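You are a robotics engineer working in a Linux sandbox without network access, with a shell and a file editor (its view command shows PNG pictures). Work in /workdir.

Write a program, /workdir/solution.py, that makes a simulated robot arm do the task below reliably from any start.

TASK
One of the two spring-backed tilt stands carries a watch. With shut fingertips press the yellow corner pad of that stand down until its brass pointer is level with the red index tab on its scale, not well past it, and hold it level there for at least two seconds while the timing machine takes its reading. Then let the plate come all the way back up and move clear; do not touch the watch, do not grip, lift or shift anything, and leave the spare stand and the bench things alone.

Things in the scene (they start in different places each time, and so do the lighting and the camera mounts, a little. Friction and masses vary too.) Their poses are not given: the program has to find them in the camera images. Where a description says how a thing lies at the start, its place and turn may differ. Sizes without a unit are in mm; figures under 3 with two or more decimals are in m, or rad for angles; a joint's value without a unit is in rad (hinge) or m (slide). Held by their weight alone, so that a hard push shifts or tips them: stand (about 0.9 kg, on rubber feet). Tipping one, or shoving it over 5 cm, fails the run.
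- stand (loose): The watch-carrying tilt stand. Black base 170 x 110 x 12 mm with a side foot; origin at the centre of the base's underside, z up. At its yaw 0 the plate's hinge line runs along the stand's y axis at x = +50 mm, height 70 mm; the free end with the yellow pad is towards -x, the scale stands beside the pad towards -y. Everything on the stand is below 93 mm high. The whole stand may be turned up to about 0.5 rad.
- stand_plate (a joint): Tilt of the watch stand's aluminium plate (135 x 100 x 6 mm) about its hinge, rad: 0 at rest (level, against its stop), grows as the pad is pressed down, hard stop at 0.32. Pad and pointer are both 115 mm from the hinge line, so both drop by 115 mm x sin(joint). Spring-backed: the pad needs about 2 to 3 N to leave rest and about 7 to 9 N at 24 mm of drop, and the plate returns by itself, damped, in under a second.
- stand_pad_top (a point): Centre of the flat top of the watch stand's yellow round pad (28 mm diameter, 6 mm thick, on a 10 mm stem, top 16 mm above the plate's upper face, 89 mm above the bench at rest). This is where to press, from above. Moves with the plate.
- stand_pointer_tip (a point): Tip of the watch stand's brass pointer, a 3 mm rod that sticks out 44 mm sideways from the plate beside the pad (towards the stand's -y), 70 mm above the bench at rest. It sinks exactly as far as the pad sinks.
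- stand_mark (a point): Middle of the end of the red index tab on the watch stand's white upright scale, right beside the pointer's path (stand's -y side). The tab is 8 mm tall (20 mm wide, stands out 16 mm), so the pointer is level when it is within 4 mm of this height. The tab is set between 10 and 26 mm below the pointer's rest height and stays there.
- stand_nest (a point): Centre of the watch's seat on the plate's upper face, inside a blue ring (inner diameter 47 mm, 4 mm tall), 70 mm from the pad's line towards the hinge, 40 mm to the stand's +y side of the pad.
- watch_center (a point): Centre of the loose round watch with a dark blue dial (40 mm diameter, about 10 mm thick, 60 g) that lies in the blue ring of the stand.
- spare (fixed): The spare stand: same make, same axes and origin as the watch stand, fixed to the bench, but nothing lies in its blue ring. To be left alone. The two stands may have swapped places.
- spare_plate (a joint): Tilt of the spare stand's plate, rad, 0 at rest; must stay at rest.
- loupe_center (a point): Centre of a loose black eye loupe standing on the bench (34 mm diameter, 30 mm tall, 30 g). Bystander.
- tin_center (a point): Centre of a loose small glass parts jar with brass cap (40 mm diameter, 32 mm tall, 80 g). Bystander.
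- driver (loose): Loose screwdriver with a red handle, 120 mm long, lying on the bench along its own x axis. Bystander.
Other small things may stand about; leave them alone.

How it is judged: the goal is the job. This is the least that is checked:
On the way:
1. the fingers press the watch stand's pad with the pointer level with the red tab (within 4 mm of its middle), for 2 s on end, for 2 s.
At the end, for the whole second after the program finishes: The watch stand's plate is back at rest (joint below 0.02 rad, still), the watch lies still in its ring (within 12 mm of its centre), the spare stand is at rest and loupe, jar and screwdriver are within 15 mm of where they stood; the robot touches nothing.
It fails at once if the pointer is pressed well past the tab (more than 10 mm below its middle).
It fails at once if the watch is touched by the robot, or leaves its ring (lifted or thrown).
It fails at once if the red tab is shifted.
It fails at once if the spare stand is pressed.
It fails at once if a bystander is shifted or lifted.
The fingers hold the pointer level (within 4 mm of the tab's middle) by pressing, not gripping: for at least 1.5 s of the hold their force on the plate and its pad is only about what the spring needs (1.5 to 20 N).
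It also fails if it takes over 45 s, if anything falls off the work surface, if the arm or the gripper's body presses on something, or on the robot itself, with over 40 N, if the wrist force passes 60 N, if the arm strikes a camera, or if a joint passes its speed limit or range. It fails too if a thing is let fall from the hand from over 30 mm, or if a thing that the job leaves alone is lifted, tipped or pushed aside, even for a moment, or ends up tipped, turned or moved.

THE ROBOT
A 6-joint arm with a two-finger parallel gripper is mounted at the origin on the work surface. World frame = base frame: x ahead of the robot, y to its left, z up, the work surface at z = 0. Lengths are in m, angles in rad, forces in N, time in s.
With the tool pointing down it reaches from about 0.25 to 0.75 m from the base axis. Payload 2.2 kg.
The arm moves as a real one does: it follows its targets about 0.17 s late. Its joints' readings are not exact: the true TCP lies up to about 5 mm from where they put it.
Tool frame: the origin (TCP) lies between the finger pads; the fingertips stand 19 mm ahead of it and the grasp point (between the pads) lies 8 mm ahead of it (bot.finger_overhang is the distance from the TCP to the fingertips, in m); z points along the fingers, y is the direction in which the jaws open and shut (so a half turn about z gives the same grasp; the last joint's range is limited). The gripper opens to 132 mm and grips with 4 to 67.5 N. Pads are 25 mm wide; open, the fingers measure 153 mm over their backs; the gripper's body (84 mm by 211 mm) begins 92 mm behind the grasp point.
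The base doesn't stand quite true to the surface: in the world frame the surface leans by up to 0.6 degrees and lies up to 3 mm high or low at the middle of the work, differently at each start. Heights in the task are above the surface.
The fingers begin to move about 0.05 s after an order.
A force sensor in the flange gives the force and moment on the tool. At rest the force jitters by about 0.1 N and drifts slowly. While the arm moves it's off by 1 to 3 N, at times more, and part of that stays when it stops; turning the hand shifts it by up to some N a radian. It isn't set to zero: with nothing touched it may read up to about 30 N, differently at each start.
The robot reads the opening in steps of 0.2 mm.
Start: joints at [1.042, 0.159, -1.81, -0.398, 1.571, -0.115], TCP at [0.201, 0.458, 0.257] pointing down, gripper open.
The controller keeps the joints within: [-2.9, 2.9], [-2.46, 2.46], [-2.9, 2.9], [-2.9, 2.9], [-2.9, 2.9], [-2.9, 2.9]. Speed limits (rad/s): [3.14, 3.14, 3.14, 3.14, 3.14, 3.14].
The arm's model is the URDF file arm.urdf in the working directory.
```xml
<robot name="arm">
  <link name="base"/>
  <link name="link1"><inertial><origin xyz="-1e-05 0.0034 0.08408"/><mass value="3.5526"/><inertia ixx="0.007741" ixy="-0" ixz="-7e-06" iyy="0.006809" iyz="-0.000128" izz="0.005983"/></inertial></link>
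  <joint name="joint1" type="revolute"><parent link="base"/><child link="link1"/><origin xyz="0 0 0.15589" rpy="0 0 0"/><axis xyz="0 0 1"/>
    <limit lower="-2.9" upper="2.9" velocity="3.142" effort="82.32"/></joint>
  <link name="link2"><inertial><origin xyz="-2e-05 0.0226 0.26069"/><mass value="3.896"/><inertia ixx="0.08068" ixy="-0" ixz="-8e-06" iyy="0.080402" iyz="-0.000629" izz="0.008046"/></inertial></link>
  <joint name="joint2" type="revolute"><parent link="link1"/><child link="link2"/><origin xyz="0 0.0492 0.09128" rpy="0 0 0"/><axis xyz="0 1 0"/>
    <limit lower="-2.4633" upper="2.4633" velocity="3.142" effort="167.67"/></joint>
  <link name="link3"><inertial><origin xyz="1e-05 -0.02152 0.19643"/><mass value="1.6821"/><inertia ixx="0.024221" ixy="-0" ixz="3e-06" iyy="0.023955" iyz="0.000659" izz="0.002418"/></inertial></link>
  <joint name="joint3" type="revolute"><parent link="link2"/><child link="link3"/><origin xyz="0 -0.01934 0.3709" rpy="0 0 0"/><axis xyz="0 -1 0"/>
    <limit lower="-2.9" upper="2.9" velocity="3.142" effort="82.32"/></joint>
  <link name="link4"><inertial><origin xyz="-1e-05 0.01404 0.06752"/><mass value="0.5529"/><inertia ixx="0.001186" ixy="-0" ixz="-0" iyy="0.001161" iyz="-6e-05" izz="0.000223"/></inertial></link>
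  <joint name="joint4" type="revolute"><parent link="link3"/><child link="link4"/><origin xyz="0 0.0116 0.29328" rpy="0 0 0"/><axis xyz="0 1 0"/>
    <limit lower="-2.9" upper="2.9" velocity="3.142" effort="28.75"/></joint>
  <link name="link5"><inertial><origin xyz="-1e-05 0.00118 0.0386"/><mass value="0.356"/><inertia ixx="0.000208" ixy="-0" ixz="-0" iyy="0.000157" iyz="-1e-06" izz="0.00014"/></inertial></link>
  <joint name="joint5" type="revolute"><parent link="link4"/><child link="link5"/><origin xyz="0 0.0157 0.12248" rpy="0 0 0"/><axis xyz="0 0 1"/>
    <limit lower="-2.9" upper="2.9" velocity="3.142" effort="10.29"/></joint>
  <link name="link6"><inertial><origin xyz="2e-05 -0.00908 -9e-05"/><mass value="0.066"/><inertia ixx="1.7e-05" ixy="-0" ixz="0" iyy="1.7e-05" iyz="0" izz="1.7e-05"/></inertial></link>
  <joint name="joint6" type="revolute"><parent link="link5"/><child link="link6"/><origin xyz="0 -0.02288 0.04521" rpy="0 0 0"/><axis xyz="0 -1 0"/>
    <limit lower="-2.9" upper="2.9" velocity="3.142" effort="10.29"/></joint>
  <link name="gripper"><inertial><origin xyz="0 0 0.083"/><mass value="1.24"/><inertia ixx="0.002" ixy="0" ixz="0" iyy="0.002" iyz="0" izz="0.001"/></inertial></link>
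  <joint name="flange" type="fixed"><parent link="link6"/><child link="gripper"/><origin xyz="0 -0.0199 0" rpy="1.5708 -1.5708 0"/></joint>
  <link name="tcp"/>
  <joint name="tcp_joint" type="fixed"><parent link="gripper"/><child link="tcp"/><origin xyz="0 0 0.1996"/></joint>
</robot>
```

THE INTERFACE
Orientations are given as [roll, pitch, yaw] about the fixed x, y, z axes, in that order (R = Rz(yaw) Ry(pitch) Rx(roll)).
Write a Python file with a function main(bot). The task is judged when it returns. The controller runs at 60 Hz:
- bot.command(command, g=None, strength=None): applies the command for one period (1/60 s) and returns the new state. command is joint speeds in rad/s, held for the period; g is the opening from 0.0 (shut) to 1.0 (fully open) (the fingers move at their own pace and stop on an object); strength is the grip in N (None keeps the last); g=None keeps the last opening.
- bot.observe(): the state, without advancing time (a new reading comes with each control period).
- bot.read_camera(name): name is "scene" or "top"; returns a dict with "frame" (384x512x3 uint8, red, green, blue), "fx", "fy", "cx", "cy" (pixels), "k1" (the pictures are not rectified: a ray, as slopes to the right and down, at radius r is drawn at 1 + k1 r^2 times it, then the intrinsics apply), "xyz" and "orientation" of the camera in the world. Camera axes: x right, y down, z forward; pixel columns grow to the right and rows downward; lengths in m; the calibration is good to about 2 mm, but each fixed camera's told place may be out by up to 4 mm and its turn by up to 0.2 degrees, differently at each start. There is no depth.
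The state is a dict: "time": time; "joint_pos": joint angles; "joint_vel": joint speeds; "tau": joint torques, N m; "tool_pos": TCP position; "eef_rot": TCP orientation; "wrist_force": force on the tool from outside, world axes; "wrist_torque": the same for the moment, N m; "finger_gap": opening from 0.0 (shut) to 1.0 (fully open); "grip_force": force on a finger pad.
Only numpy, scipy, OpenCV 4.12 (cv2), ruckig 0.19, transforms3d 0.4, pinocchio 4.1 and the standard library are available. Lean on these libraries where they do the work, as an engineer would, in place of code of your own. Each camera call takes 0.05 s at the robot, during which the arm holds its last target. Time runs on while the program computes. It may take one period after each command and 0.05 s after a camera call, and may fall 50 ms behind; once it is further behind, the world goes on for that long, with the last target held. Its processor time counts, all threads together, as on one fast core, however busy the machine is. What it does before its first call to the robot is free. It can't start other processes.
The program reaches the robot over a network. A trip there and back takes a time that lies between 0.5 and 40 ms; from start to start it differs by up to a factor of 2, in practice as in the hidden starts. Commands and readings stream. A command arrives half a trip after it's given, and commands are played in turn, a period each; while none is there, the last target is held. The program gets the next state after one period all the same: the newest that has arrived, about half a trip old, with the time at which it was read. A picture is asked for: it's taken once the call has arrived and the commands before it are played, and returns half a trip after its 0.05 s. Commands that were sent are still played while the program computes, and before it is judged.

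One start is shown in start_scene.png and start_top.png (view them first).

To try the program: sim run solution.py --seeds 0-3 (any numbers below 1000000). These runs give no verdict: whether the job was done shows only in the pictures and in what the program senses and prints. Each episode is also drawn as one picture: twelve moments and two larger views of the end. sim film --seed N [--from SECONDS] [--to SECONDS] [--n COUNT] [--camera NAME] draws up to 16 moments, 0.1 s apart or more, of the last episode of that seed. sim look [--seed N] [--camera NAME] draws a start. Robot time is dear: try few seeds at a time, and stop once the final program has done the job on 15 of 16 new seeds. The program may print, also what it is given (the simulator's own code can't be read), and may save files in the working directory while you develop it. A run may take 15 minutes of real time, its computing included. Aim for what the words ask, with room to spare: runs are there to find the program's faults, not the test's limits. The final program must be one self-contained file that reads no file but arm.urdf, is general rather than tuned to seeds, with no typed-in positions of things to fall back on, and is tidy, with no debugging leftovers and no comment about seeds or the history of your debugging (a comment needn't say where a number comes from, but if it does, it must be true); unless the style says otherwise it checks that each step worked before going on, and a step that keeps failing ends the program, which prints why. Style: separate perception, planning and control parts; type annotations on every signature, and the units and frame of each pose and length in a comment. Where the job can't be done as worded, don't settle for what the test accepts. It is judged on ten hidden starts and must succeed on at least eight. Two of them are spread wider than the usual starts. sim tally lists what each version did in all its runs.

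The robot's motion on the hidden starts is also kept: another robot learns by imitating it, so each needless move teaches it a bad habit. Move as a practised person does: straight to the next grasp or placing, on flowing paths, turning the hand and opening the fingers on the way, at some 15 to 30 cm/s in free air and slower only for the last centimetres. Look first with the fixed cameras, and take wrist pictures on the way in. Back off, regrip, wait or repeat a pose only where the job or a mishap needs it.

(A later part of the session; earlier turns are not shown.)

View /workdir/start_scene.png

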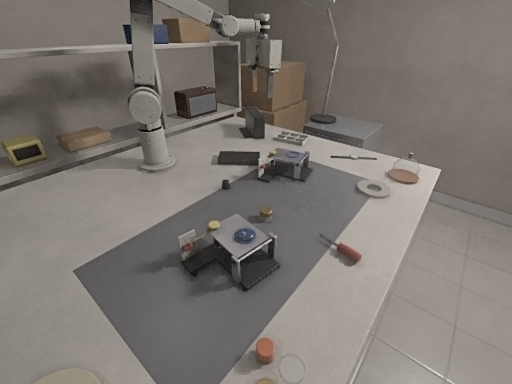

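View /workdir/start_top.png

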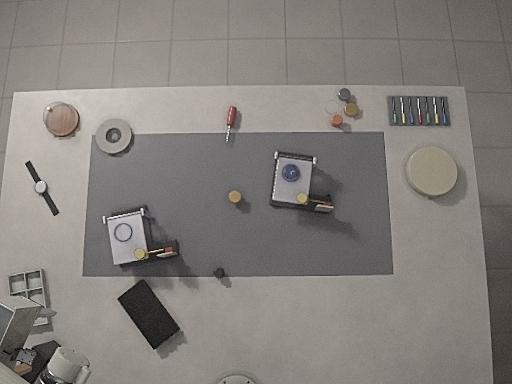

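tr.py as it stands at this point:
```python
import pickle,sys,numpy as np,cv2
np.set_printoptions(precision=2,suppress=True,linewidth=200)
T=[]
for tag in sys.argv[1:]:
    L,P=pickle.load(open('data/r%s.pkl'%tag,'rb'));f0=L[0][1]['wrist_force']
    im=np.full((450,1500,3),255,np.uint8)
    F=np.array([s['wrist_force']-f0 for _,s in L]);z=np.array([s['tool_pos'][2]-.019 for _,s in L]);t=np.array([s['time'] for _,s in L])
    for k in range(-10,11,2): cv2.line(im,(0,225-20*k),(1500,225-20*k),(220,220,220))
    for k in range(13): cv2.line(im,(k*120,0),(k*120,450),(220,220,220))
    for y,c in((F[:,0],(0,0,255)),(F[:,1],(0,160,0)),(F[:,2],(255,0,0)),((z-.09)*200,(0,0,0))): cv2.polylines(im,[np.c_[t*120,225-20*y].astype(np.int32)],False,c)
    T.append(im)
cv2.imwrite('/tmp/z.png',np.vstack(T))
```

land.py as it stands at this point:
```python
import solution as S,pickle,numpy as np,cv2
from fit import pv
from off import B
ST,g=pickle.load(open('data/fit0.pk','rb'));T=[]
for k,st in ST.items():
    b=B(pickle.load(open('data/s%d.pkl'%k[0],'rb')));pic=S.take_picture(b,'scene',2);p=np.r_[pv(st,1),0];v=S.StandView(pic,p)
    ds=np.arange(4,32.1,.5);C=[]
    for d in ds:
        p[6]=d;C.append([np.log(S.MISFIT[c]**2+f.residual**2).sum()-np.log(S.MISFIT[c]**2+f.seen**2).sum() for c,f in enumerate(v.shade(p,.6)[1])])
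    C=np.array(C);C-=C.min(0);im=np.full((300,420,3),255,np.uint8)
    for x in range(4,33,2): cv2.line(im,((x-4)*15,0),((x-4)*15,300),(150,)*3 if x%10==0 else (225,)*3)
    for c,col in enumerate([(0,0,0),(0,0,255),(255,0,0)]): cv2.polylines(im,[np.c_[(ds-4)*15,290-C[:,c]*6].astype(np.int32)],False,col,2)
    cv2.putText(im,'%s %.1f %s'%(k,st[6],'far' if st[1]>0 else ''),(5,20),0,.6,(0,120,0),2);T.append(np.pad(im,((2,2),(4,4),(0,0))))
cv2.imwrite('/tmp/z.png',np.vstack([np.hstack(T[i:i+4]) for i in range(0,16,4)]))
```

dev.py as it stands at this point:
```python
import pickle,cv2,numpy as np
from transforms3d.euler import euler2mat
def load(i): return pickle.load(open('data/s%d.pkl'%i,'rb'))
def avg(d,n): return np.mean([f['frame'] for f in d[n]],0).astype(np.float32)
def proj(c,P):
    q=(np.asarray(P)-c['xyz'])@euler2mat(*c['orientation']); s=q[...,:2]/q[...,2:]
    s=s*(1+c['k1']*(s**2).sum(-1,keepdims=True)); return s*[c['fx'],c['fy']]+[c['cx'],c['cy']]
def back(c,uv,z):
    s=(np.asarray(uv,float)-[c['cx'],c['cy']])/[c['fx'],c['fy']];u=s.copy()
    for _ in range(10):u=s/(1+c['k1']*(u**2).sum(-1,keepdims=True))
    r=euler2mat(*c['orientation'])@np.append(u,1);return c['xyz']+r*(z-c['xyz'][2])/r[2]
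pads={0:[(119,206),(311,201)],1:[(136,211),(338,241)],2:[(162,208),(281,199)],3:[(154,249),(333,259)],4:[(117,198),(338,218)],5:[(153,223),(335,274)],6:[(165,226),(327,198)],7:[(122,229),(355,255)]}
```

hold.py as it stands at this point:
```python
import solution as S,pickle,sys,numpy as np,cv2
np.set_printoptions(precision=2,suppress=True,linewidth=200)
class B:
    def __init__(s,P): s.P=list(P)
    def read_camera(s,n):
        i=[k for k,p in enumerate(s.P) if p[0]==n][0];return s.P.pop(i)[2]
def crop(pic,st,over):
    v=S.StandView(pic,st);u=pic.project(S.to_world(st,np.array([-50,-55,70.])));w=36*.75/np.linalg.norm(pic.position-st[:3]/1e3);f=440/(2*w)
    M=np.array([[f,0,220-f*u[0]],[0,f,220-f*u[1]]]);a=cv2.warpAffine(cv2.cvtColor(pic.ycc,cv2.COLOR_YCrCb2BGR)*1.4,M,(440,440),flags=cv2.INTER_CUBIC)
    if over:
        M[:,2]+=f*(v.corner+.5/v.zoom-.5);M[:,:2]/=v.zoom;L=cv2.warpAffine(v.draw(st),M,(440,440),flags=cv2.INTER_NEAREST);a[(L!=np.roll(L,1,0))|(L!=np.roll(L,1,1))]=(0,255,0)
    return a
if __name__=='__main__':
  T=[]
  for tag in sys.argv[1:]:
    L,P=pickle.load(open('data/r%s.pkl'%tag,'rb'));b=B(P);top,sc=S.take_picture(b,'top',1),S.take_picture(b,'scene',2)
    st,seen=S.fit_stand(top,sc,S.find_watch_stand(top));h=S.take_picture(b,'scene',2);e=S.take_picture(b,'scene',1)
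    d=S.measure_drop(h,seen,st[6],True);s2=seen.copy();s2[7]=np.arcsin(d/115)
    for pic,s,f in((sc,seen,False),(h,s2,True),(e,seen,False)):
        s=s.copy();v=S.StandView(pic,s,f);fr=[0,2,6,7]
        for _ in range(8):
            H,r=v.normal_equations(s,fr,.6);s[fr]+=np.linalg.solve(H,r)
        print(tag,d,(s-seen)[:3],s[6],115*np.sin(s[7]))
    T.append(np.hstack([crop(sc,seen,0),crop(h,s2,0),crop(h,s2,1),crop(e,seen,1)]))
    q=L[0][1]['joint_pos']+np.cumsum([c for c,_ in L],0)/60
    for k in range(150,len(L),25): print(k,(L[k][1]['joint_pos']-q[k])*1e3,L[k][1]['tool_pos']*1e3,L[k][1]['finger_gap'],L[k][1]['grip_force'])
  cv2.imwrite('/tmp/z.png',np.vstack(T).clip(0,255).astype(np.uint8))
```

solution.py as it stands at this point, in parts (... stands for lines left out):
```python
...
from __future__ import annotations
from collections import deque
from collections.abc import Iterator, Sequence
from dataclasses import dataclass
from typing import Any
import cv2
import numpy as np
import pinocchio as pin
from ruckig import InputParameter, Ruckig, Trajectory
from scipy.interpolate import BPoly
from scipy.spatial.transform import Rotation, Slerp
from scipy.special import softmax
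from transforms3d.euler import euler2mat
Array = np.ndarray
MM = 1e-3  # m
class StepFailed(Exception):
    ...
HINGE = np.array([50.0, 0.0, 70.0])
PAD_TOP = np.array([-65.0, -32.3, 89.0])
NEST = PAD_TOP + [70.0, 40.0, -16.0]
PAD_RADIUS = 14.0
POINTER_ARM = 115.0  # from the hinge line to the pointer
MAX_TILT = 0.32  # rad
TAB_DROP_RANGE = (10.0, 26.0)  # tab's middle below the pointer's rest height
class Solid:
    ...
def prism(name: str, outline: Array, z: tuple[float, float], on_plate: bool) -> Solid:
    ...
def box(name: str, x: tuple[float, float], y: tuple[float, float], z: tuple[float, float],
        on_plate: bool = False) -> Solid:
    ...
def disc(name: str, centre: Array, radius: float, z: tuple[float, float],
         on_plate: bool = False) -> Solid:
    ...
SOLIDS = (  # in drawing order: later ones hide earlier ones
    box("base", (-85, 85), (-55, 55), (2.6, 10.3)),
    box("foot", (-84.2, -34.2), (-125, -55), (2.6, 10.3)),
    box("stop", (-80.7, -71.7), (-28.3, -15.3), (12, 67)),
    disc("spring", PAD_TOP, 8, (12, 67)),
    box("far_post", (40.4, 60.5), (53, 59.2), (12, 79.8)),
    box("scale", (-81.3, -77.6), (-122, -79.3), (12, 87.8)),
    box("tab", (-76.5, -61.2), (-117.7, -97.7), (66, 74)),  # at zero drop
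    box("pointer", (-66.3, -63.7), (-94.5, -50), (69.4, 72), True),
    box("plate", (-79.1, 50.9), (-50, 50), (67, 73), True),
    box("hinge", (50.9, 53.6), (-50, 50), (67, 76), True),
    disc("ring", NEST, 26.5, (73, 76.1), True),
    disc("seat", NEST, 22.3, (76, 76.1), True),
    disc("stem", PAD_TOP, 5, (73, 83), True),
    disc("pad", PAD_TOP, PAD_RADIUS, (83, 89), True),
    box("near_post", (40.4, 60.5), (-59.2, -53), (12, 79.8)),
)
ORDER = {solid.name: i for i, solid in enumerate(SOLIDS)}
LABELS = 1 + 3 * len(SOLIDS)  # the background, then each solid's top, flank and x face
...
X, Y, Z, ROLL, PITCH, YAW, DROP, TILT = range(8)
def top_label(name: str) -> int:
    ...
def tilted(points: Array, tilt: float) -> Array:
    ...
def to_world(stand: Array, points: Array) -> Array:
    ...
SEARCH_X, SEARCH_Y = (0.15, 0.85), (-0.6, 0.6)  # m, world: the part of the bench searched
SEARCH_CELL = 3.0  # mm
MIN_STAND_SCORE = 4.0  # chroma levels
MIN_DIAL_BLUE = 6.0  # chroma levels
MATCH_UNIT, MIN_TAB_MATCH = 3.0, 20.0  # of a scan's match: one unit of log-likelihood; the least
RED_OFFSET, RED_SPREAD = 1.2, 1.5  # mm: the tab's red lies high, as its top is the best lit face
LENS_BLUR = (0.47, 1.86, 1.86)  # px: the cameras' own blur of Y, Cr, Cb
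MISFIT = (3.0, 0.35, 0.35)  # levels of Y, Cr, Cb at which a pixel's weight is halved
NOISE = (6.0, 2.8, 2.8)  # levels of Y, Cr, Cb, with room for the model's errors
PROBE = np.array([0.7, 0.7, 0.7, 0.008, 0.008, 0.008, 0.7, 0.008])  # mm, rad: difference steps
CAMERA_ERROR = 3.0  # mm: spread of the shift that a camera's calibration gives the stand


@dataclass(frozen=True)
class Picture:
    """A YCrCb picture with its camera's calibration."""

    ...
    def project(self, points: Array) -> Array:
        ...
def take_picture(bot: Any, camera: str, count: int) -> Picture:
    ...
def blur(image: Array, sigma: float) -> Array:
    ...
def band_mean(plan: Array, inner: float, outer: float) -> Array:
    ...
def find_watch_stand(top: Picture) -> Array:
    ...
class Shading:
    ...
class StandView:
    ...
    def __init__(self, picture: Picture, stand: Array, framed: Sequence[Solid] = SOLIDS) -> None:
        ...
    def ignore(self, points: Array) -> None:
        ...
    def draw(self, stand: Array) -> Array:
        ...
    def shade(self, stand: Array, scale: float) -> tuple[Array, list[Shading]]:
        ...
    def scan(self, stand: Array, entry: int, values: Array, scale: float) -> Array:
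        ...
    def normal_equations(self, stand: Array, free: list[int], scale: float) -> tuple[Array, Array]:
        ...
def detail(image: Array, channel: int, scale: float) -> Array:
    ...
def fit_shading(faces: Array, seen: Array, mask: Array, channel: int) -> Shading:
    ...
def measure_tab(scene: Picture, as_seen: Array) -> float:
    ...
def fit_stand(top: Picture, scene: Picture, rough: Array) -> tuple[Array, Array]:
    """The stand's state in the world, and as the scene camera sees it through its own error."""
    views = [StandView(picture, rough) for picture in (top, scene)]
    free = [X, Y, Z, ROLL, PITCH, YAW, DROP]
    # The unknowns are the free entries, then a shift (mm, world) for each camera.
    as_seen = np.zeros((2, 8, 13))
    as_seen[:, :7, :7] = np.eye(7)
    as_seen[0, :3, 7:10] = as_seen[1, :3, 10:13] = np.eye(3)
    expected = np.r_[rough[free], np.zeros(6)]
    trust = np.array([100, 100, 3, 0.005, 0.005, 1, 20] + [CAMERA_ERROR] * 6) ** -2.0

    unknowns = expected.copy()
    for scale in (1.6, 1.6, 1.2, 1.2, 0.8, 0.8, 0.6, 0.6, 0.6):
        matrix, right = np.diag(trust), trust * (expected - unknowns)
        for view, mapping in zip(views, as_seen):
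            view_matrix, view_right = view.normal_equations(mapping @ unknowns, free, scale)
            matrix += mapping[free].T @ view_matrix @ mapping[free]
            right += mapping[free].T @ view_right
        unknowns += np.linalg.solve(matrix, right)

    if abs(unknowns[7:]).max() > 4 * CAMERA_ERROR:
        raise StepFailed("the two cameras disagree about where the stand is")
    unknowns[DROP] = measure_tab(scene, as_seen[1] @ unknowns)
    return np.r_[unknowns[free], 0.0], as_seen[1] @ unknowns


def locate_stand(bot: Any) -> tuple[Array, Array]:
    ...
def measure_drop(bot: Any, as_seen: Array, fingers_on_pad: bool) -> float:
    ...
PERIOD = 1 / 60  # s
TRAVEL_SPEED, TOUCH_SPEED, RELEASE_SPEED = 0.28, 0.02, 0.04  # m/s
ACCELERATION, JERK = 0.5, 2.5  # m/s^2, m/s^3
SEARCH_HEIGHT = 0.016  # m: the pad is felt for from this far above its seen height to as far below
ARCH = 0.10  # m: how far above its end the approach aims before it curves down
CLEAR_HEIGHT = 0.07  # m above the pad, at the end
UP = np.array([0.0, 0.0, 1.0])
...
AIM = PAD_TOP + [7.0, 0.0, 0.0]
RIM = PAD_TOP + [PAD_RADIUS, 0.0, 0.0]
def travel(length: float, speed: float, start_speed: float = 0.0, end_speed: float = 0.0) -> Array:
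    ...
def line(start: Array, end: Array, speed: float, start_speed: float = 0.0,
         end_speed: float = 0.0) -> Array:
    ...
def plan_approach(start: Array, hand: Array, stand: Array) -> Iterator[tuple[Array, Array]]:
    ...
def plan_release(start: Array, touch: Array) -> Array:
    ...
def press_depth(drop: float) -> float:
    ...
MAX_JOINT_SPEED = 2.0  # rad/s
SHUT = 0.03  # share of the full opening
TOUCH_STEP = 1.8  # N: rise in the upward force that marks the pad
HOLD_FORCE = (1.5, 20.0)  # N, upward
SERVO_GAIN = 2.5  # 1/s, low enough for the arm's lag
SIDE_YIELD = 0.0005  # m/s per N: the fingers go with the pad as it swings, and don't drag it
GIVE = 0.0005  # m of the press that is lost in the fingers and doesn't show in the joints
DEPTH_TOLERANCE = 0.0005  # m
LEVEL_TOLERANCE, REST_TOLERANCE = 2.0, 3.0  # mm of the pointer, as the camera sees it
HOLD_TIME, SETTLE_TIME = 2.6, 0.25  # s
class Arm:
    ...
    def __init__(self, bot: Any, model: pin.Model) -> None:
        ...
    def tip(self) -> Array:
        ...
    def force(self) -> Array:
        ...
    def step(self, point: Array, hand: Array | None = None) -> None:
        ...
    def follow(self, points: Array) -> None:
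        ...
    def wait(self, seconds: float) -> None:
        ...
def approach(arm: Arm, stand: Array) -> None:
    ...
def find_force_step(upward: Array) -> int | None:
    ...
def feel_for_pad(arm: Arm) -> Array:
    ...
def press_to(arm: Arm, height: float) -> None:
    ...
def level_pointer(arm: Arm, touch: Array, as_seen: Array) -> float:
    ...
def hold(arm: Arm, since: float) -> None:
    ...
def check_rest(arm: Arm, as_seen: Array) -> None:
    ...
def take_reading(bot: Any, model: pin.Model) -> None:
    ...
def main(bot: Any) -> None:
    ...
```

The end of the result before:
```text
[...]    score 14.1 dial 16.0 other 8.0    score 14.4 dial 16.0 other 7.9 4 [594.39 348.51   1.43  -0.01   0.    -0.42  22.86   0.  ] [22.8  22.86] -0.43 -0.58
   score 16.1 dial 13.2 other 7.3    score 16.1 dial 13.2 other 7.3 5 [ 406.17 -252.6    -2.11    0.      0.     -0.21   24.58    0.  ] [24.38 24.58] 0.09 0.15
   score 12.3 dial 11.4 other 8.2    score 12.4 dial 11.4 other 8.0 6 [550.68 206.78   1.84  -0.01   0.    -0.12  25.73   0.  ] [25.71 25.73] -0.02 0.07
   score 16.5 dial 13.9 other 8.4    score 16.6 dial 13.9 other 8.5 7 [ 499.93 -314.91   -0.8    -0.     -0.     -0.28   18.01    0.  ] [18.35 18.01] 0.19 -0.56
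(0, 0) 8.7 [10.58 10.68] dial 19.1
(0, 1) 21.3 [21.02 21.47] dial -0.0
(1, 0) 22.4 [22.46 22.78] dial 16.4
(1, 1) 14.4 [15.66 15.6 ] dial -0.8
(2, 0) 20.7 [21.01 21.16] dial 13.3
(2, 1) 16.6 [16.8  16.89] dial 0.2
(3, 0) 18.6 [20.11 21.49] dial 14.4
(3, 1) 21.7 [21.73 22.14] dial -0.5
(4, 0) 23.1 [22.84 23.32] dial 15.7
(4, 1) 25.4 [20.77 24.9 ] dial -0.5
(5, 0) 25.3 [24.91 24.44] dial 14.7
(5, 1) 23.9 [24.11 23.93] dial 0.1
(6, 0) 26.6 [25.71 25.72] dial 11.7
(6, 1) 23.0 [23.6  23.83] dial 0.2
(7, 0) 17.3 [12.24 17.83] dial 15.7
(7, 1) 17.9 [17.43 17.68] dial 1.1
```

```bash
cd /workdir; python - <<'E'
s=open('solution.py').read()
a=s.index("    for scale in (1.6, 1.6, 1.2, 1.2");b=s.index("    if abs(unknowns[7:])")
s=s[:a]+'''    for scale, enough in FIT_STAGES:
        for _ in range(8):
            matrix, right = np.diag(trust), trust * (expected - unknowns)
            for view, mapping in zip(views, as_seen):
                view_matrix, view_right = view.normal_equations(mapping @ unknowns, free, scale)
                matrix += mapping[free].T @ view_matrix @ mapping[free]
                right += mapping[free].T @ view_right
            step = np.linalg.solve(matrix, right)
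            unknowns += STRIDE * step
            if step @ matrix @ step < enough:
                break

'''+s[b:]
s=s.replace("CAMERA_ERROR = 3.0","FIT_STAGES = ((2.5, 1.0), (1.4, 2.0), (0.9, 3.0), (0.6, 3.0))  # blur (px), and gain worth a step\nSTRIDE = 1.3  # the robust weights make plain Gauss-Newton steps fall short\nCAMERA_ERROR = 3.0")
open('solution.py','w').write(s)
E
cat > stress.py <<'E'
import solution as S,pickle,numpy as np,cv2,sys,dataclasses
from multiprocessing import Pool
cv2.setNumThreads(1);np.set_printoptions(precision=1,suppress=True,linewidth=200)
class B:
    def __init__(s,d): s.d=d;s.k=0
    def read_camera(s,n): s.k+=1;return s.d[n][s.k%3]
ST,g=pickle.load(open('data/fit0.pk','rb'))
if len(sys.argv)>1: exec(sys.argv[1])
N=[0];_ne=S.StandView.normal_equations
def ne(*a): N[0]+=.5;return _ne(*a)
S.StandView.normal_equations=ne
def job(k):
    st=ST[k];b=B(pickle.load(open('data/s%d.pkl'%k[0],'rb')));o=[];n=[];rng=np.random.default_rng(k)
    for t in range(6):
        r=np.zeros(8);r[6]=18;r[[0,1,5]]=st[[0,1,5]]+(np.array([4,-6,.05])*(1,-1)[t] if t<2 else rng.uniform(-1,1,3)*[7,7,.08]);N[0]=0
        top,sc=S.take_picture(b,'top',1),S.take_picture(b,'scene',2);b.k+=1
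        if t>=2: sc=dataclasses.replace(sc,position=sc.position+rng.uniform(-.003,.003,3))
        try:o.append(S.fit_stand(top,sc,r)[0][6])
        except S.StepFailed as e:o.append(np.nan)
        n.append(int(N[0]))
    return k,round(float(st[6]),1),np.array(o),n
for r in Pool(4).map(job,list(ST)):print(*r)
E
export OMP_NUM_THREADS=1 OPENBLAS_NUM_THREADS=1; time python stress.py
```

```text
(0, 0) 8.7 [10.8 10.9 10.7 10.8 10.8 10.6] [21, 23, 20, 17, 19, 18]
(0, 1) 21.3 [21.2 21.1 21.2 21.2 21.3 21.3] [19, 23, 17, 17, 19, 16]
(1, 0) 22.4 [22.3 22.  22.3 22.4 22.4 22.2] [21, 21, 19, 21, 23, 20]
(1, 1) 14.4 [15.8 15.4 15.5 15.9 15.7 15.6] [20, 20, 23, 23, 21, 23]
(2, 0) 20.7 [21.1 21.1 21.  21.  21.1 21. ] [24, 21, 24, 15, 23, 23]
(2, 1) 16.6 [16.8 16.9 16.9 16.8 16.9 16.7] [18, 16, 15, 15, 15, 13]
(3, 0) 18.6 [20.7 20.7 20.5 20.7 20.5 20.8] [22, 19, 18, 22, 21, 19]
(3, 1) 21.7 [21.6 22.  21.8 21.6 21.8 21.8] [27, 32, 32, 30, 32, 27]
(4, 0) 23.1 [23.2 23.3 23.3 23.2 23.5 23.3] [23, 25, 21, 23, 23, 22]
(4, 1) 25.4 [25.1 25.  25.  25.  24.7 24.7] [25, 23, 26, 25, 24, 23]
(5, 0) 25.3 [24.1 24.2 24.5 24.  24.5 24.4] [17, 17, 15, 17, 15, 15]
(5, 1) 23.9 [24.1 24.6 24.6 24.4 24.  24.5] [18, 21, 16, 18, 21, 17]
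(6, 0) 26.6 [25.7 25.7 25.7 25.7 25.7 25.7] [16, 15, 17, 17, 17, 18]
(6, 1) 23.0 [23.6 23.7 23.4 23.6 23.7 23.4] [18, 16, 18, 20, 20, 19]
(7, 0) 17.3 [17.6 17.7 17.5 17.3 17.6 17.7] [23, 22, 23, 20, 23, 20]
(7, 1) 17.9 [18.  18.  18.1 17.8 17.9 18. ] [21, 18, 18, 18, 18, 19]

real	1m33.035s
user	5m15.345s
sys	0m25.082s
```

```bash
cd /workdir; export OMP_NUM_THREADS=1 OPENBLAS_NUM_THREADS=1; python stress.py "S.FIT_STAGES=((2.5,5),(1.3,10),(.7,12))"
```

```text
(0, 0) 8.7 [10.7 10.7 10.6 10.7 10.7 10.6] [13, 12, 13, 11, 13, 13]
(0, 1) 21.3 [20.9 20.9 21.2 20.7 21.1 21.1] [11, 9, 11, 8, 9, 11]
(1, 0) 22.4 [22.2 22.1 22.  22.5 22.1 22.2] [13, 12, 14, 12, 12, 10]
(1, 1) 14.4 [15.4 15.6 15.9 15.6 15.6 15.4] [12, 13, 12, 10, 13, 13]
(2, 0) 20.7 [21.1 21.3 21.1 21.  20.9 21. ] [12, 11, 9, 13, 13, 10]
(2, 1) 16.6 [16.8 16.9 16.9 16.8 16.9 16.9] [8, 12, 9, 9, 10, 10]
(3, 0) 18.6 [19.6 19.7 19.7 19.9 19.7 19.9] [10, 10, 9, 10, 10, 13]
(3, 1) 21.7 [21.6 21.7 21.6 21.6 21.  22. ] [12, 17, 12, 14, 12, 14]
(4, 0) 23.1 [22.3 23.  23.  22.4 22.8 22.2] [12, 14, 12, 10, 9, 8]
(4, 1) 25.4 [24.6 24.7 24.7 24.8 24.9 24.8] [16, 16, 14, 15, 11, 15]
(5, 0) 25.3 [24.5 24.2 24.9 24.3 24.3 24.4] [12, 11, 12, 13, 10, 9]
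(5, 1) 23.9 [24.2 24.5 24.4 24.2 24.4 24.2] [9, 12, 12, 12, 7, 9]
(6, 0) 26.6 [25.7 25.7 25.7 25.7 25.7 25.7] [11, 8, 12, 10, 9, 11]
(6, 1) 23.0 [23.4 23.6 23.5 23.4 23.5 23.3] [10, 8, 10, 10, 9, 10]
(7, 0) 17.3 [13.8 17.9 16.1 17.9 16.9 17.7] [13, 13, 12, 11, 15, 13]
(7, 1) 17.9 [17.7 17.7 17.8 17.8 17.7 17.9] [10, 10, 8, 9, 11, 9]
```

```bash
cd /workdir; cat solution.py wrap.txt > t.py && sim run t.py --seeds 10-13 | tee /tmp/o.txt; python tr.py $(grep -o 'log [0-9]*' /tmp/o.txt | cut -c5-); cp /tmp/z.png /tmp/f.png
sed -i 's/d=S.measure_drop(h,seen,st\[6\],True)/d=S.measure_drop(B([p for p in P if p[1]>0]),seen,True)/; s/e=S.take_picture(b,.scene.,1)/e=S.take_picture(B(P[-2:]),"scene",2)/; s/v=S.StandView(pic,s,f);/v=S.StandView(pic,s);f and v.ignore(S.to_world(s,S.disc("",S.PAD_TOP,26,(86-s[6],200)).corners));/; /for k in range(150/d' hold.py; OMP_NUM_THREADS=1 python hold.py $(grep -o 'log [0-9]*' /tmp/o.txt | cut -c5-)
```

View /tmp/f.png

View /tmp/z.png

```text
seed 10: ran (11.48 s, 0.84 s of it while the program computed)
  peaks (forces smoothed over 0.04 s; joint_speed as a share of its limit): {'wrist_N': 9.81, 'joint_speed': 0.33}
  printed:
    stand [595.3004 301.8456   1.9484  -0.0056   0.0026  -0.3501  22.0996   0.    ] cam [0.4384 2.5681 0.8919]
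    touch dz 3.9 at 4.03
    pointer is 20.9 mm down, tab 22.1 mm
    hold from 5.54 F [-3.1586  2.2178  7.2153] tip [  0.1353   0.3709 -19.9903] plan 19.8
    plate is back at rest, pointer -0.2 mm down
    log 383570
seed 11: ran (12.26 s, 1.03 s of it while the program computed)
  peaks (forces smoothed over 0.04 s; joint_speed as a share of its limit): {'wrist_N': 8.77, 'joint_speed': 0.3}
  printed:
    stand [517.1188 158.688   -2.5094  -0.006   -0.0042  -0.4663  14.6132   0.    ] cam [ 0.9923 -1.087  -1.6281]
    touch dz 1.3 at 4.28
    pointer is 12.0 mm down, tab 14.6 mm
    pointer is 15.5 mm down, tab 14.6 mm
    hold from 6.46 F [-2.2852  0.8058  6.7486] tip [ -0.9079   0.3591 -15.6222] plan 13.0
    plate is back at rest, pointer -0.7 mm down
    log 341792
seed 12: ran (12.59 s, 1.61 s of it while the program computed)
  peaks (forces smoothed over 0.04 s; joint_speed as a share of its limit): {'wrist_N': 7.79, 'joint_speed': 0.23}
  printed:
    stand [ 606.7662 -202.8919   -0.2115   -0.0052   -0.0058   -0.3211   13.3432    0.    ] cam [-0.8611 -0.2525 -4.4632]
    touch dz 5.4 at 5.70
    pointer is 13.1 mm down, tab 13.3 mm
    hold from 6.75 F [-2.4506 -0.8397  5.8521] tip [ -0.8245   0.2287 -12.0434] plan 11.8
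    plate is back at rest, pointer 0.6 mm down
    log 351173
seed 13: ran (12.27 s, 0.97 s of it while the program computed)
  peaks (forces smoothed over 0.04 s; joint_speed as a share of its limit): {'wrist_N': 9.0, 'joint_speed': 0.24}
  printed:
    stand [ 542.2594 -131.7825    1.1225   -0.0049    0.0061   -0.237    17.988     0.    ] cam [-2.5746 -0.3187 -1.772 ]
    touch dz 1.6 at 5.11
    pointer is 18.3 mm down, tab 18.0 mm
    hold from 6.41 F [-2.0927  1.4484  7.1447] tip [ -1.4191   0.2202 -16.1919] plan 16.0
    plate is back at rest, pointer 0.9 mm down
    log 379980
seed 10 drawn, picture: /workdir/pics/film_16_10.png
seed 11 drawn, picture: /workdir/pics/film_16_11.png
seed 12 drawn, picture: /workdir/pics/film_16_12.png
seed 13 drawn, picture: /workdir/pics/film_16_13.png
4 run
383570 20.929946159434266 [-0.11  0.    0.1 ] 21.758947087920077 -0.05691494965861838
383570 20.929946159434266 [ 0.31  0.   -0.03] 20.94471943076587 20.80308740521163
383570 20.929946159434266 [-0.14  0.   -0.22] 21.255769043011522 -0.4046328324085115
341792 11.960419609395762 [0.11 0.   0.14] 14.6031622494612 -0.4037827208927173
341792 11.960419609395762 [-0.15  0.    0.04] 14.80722767389786 12.325441693728711
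341792 11.960419609395762 [0.11 0.   0.11] 14.627827468330116 -0.4320469253906478
351173 13.13222817043628 [0.07 0.   0.13] 13.621535780815911 0.7218854579804215
351173 13.13222817043628 [ 0.06  0.   -0.16] 13.079573092343562 13.024486260508846
351173 13.13222817043628 [-0.    0.    0.04] 13.842570738001927 0.6580733282094211
379980 18.275744955616673 [ 0.01  0.   -0.01] 17.377481443389787 0.963731935192585
379980 18.275744955616673 [-0.07  0.   -0.27] 16.509064747503103 17.928422705526327
379980 18.275744955616673 [ 0.02  0.   -0.04] 17.295511318301443 1.049664962936875
```

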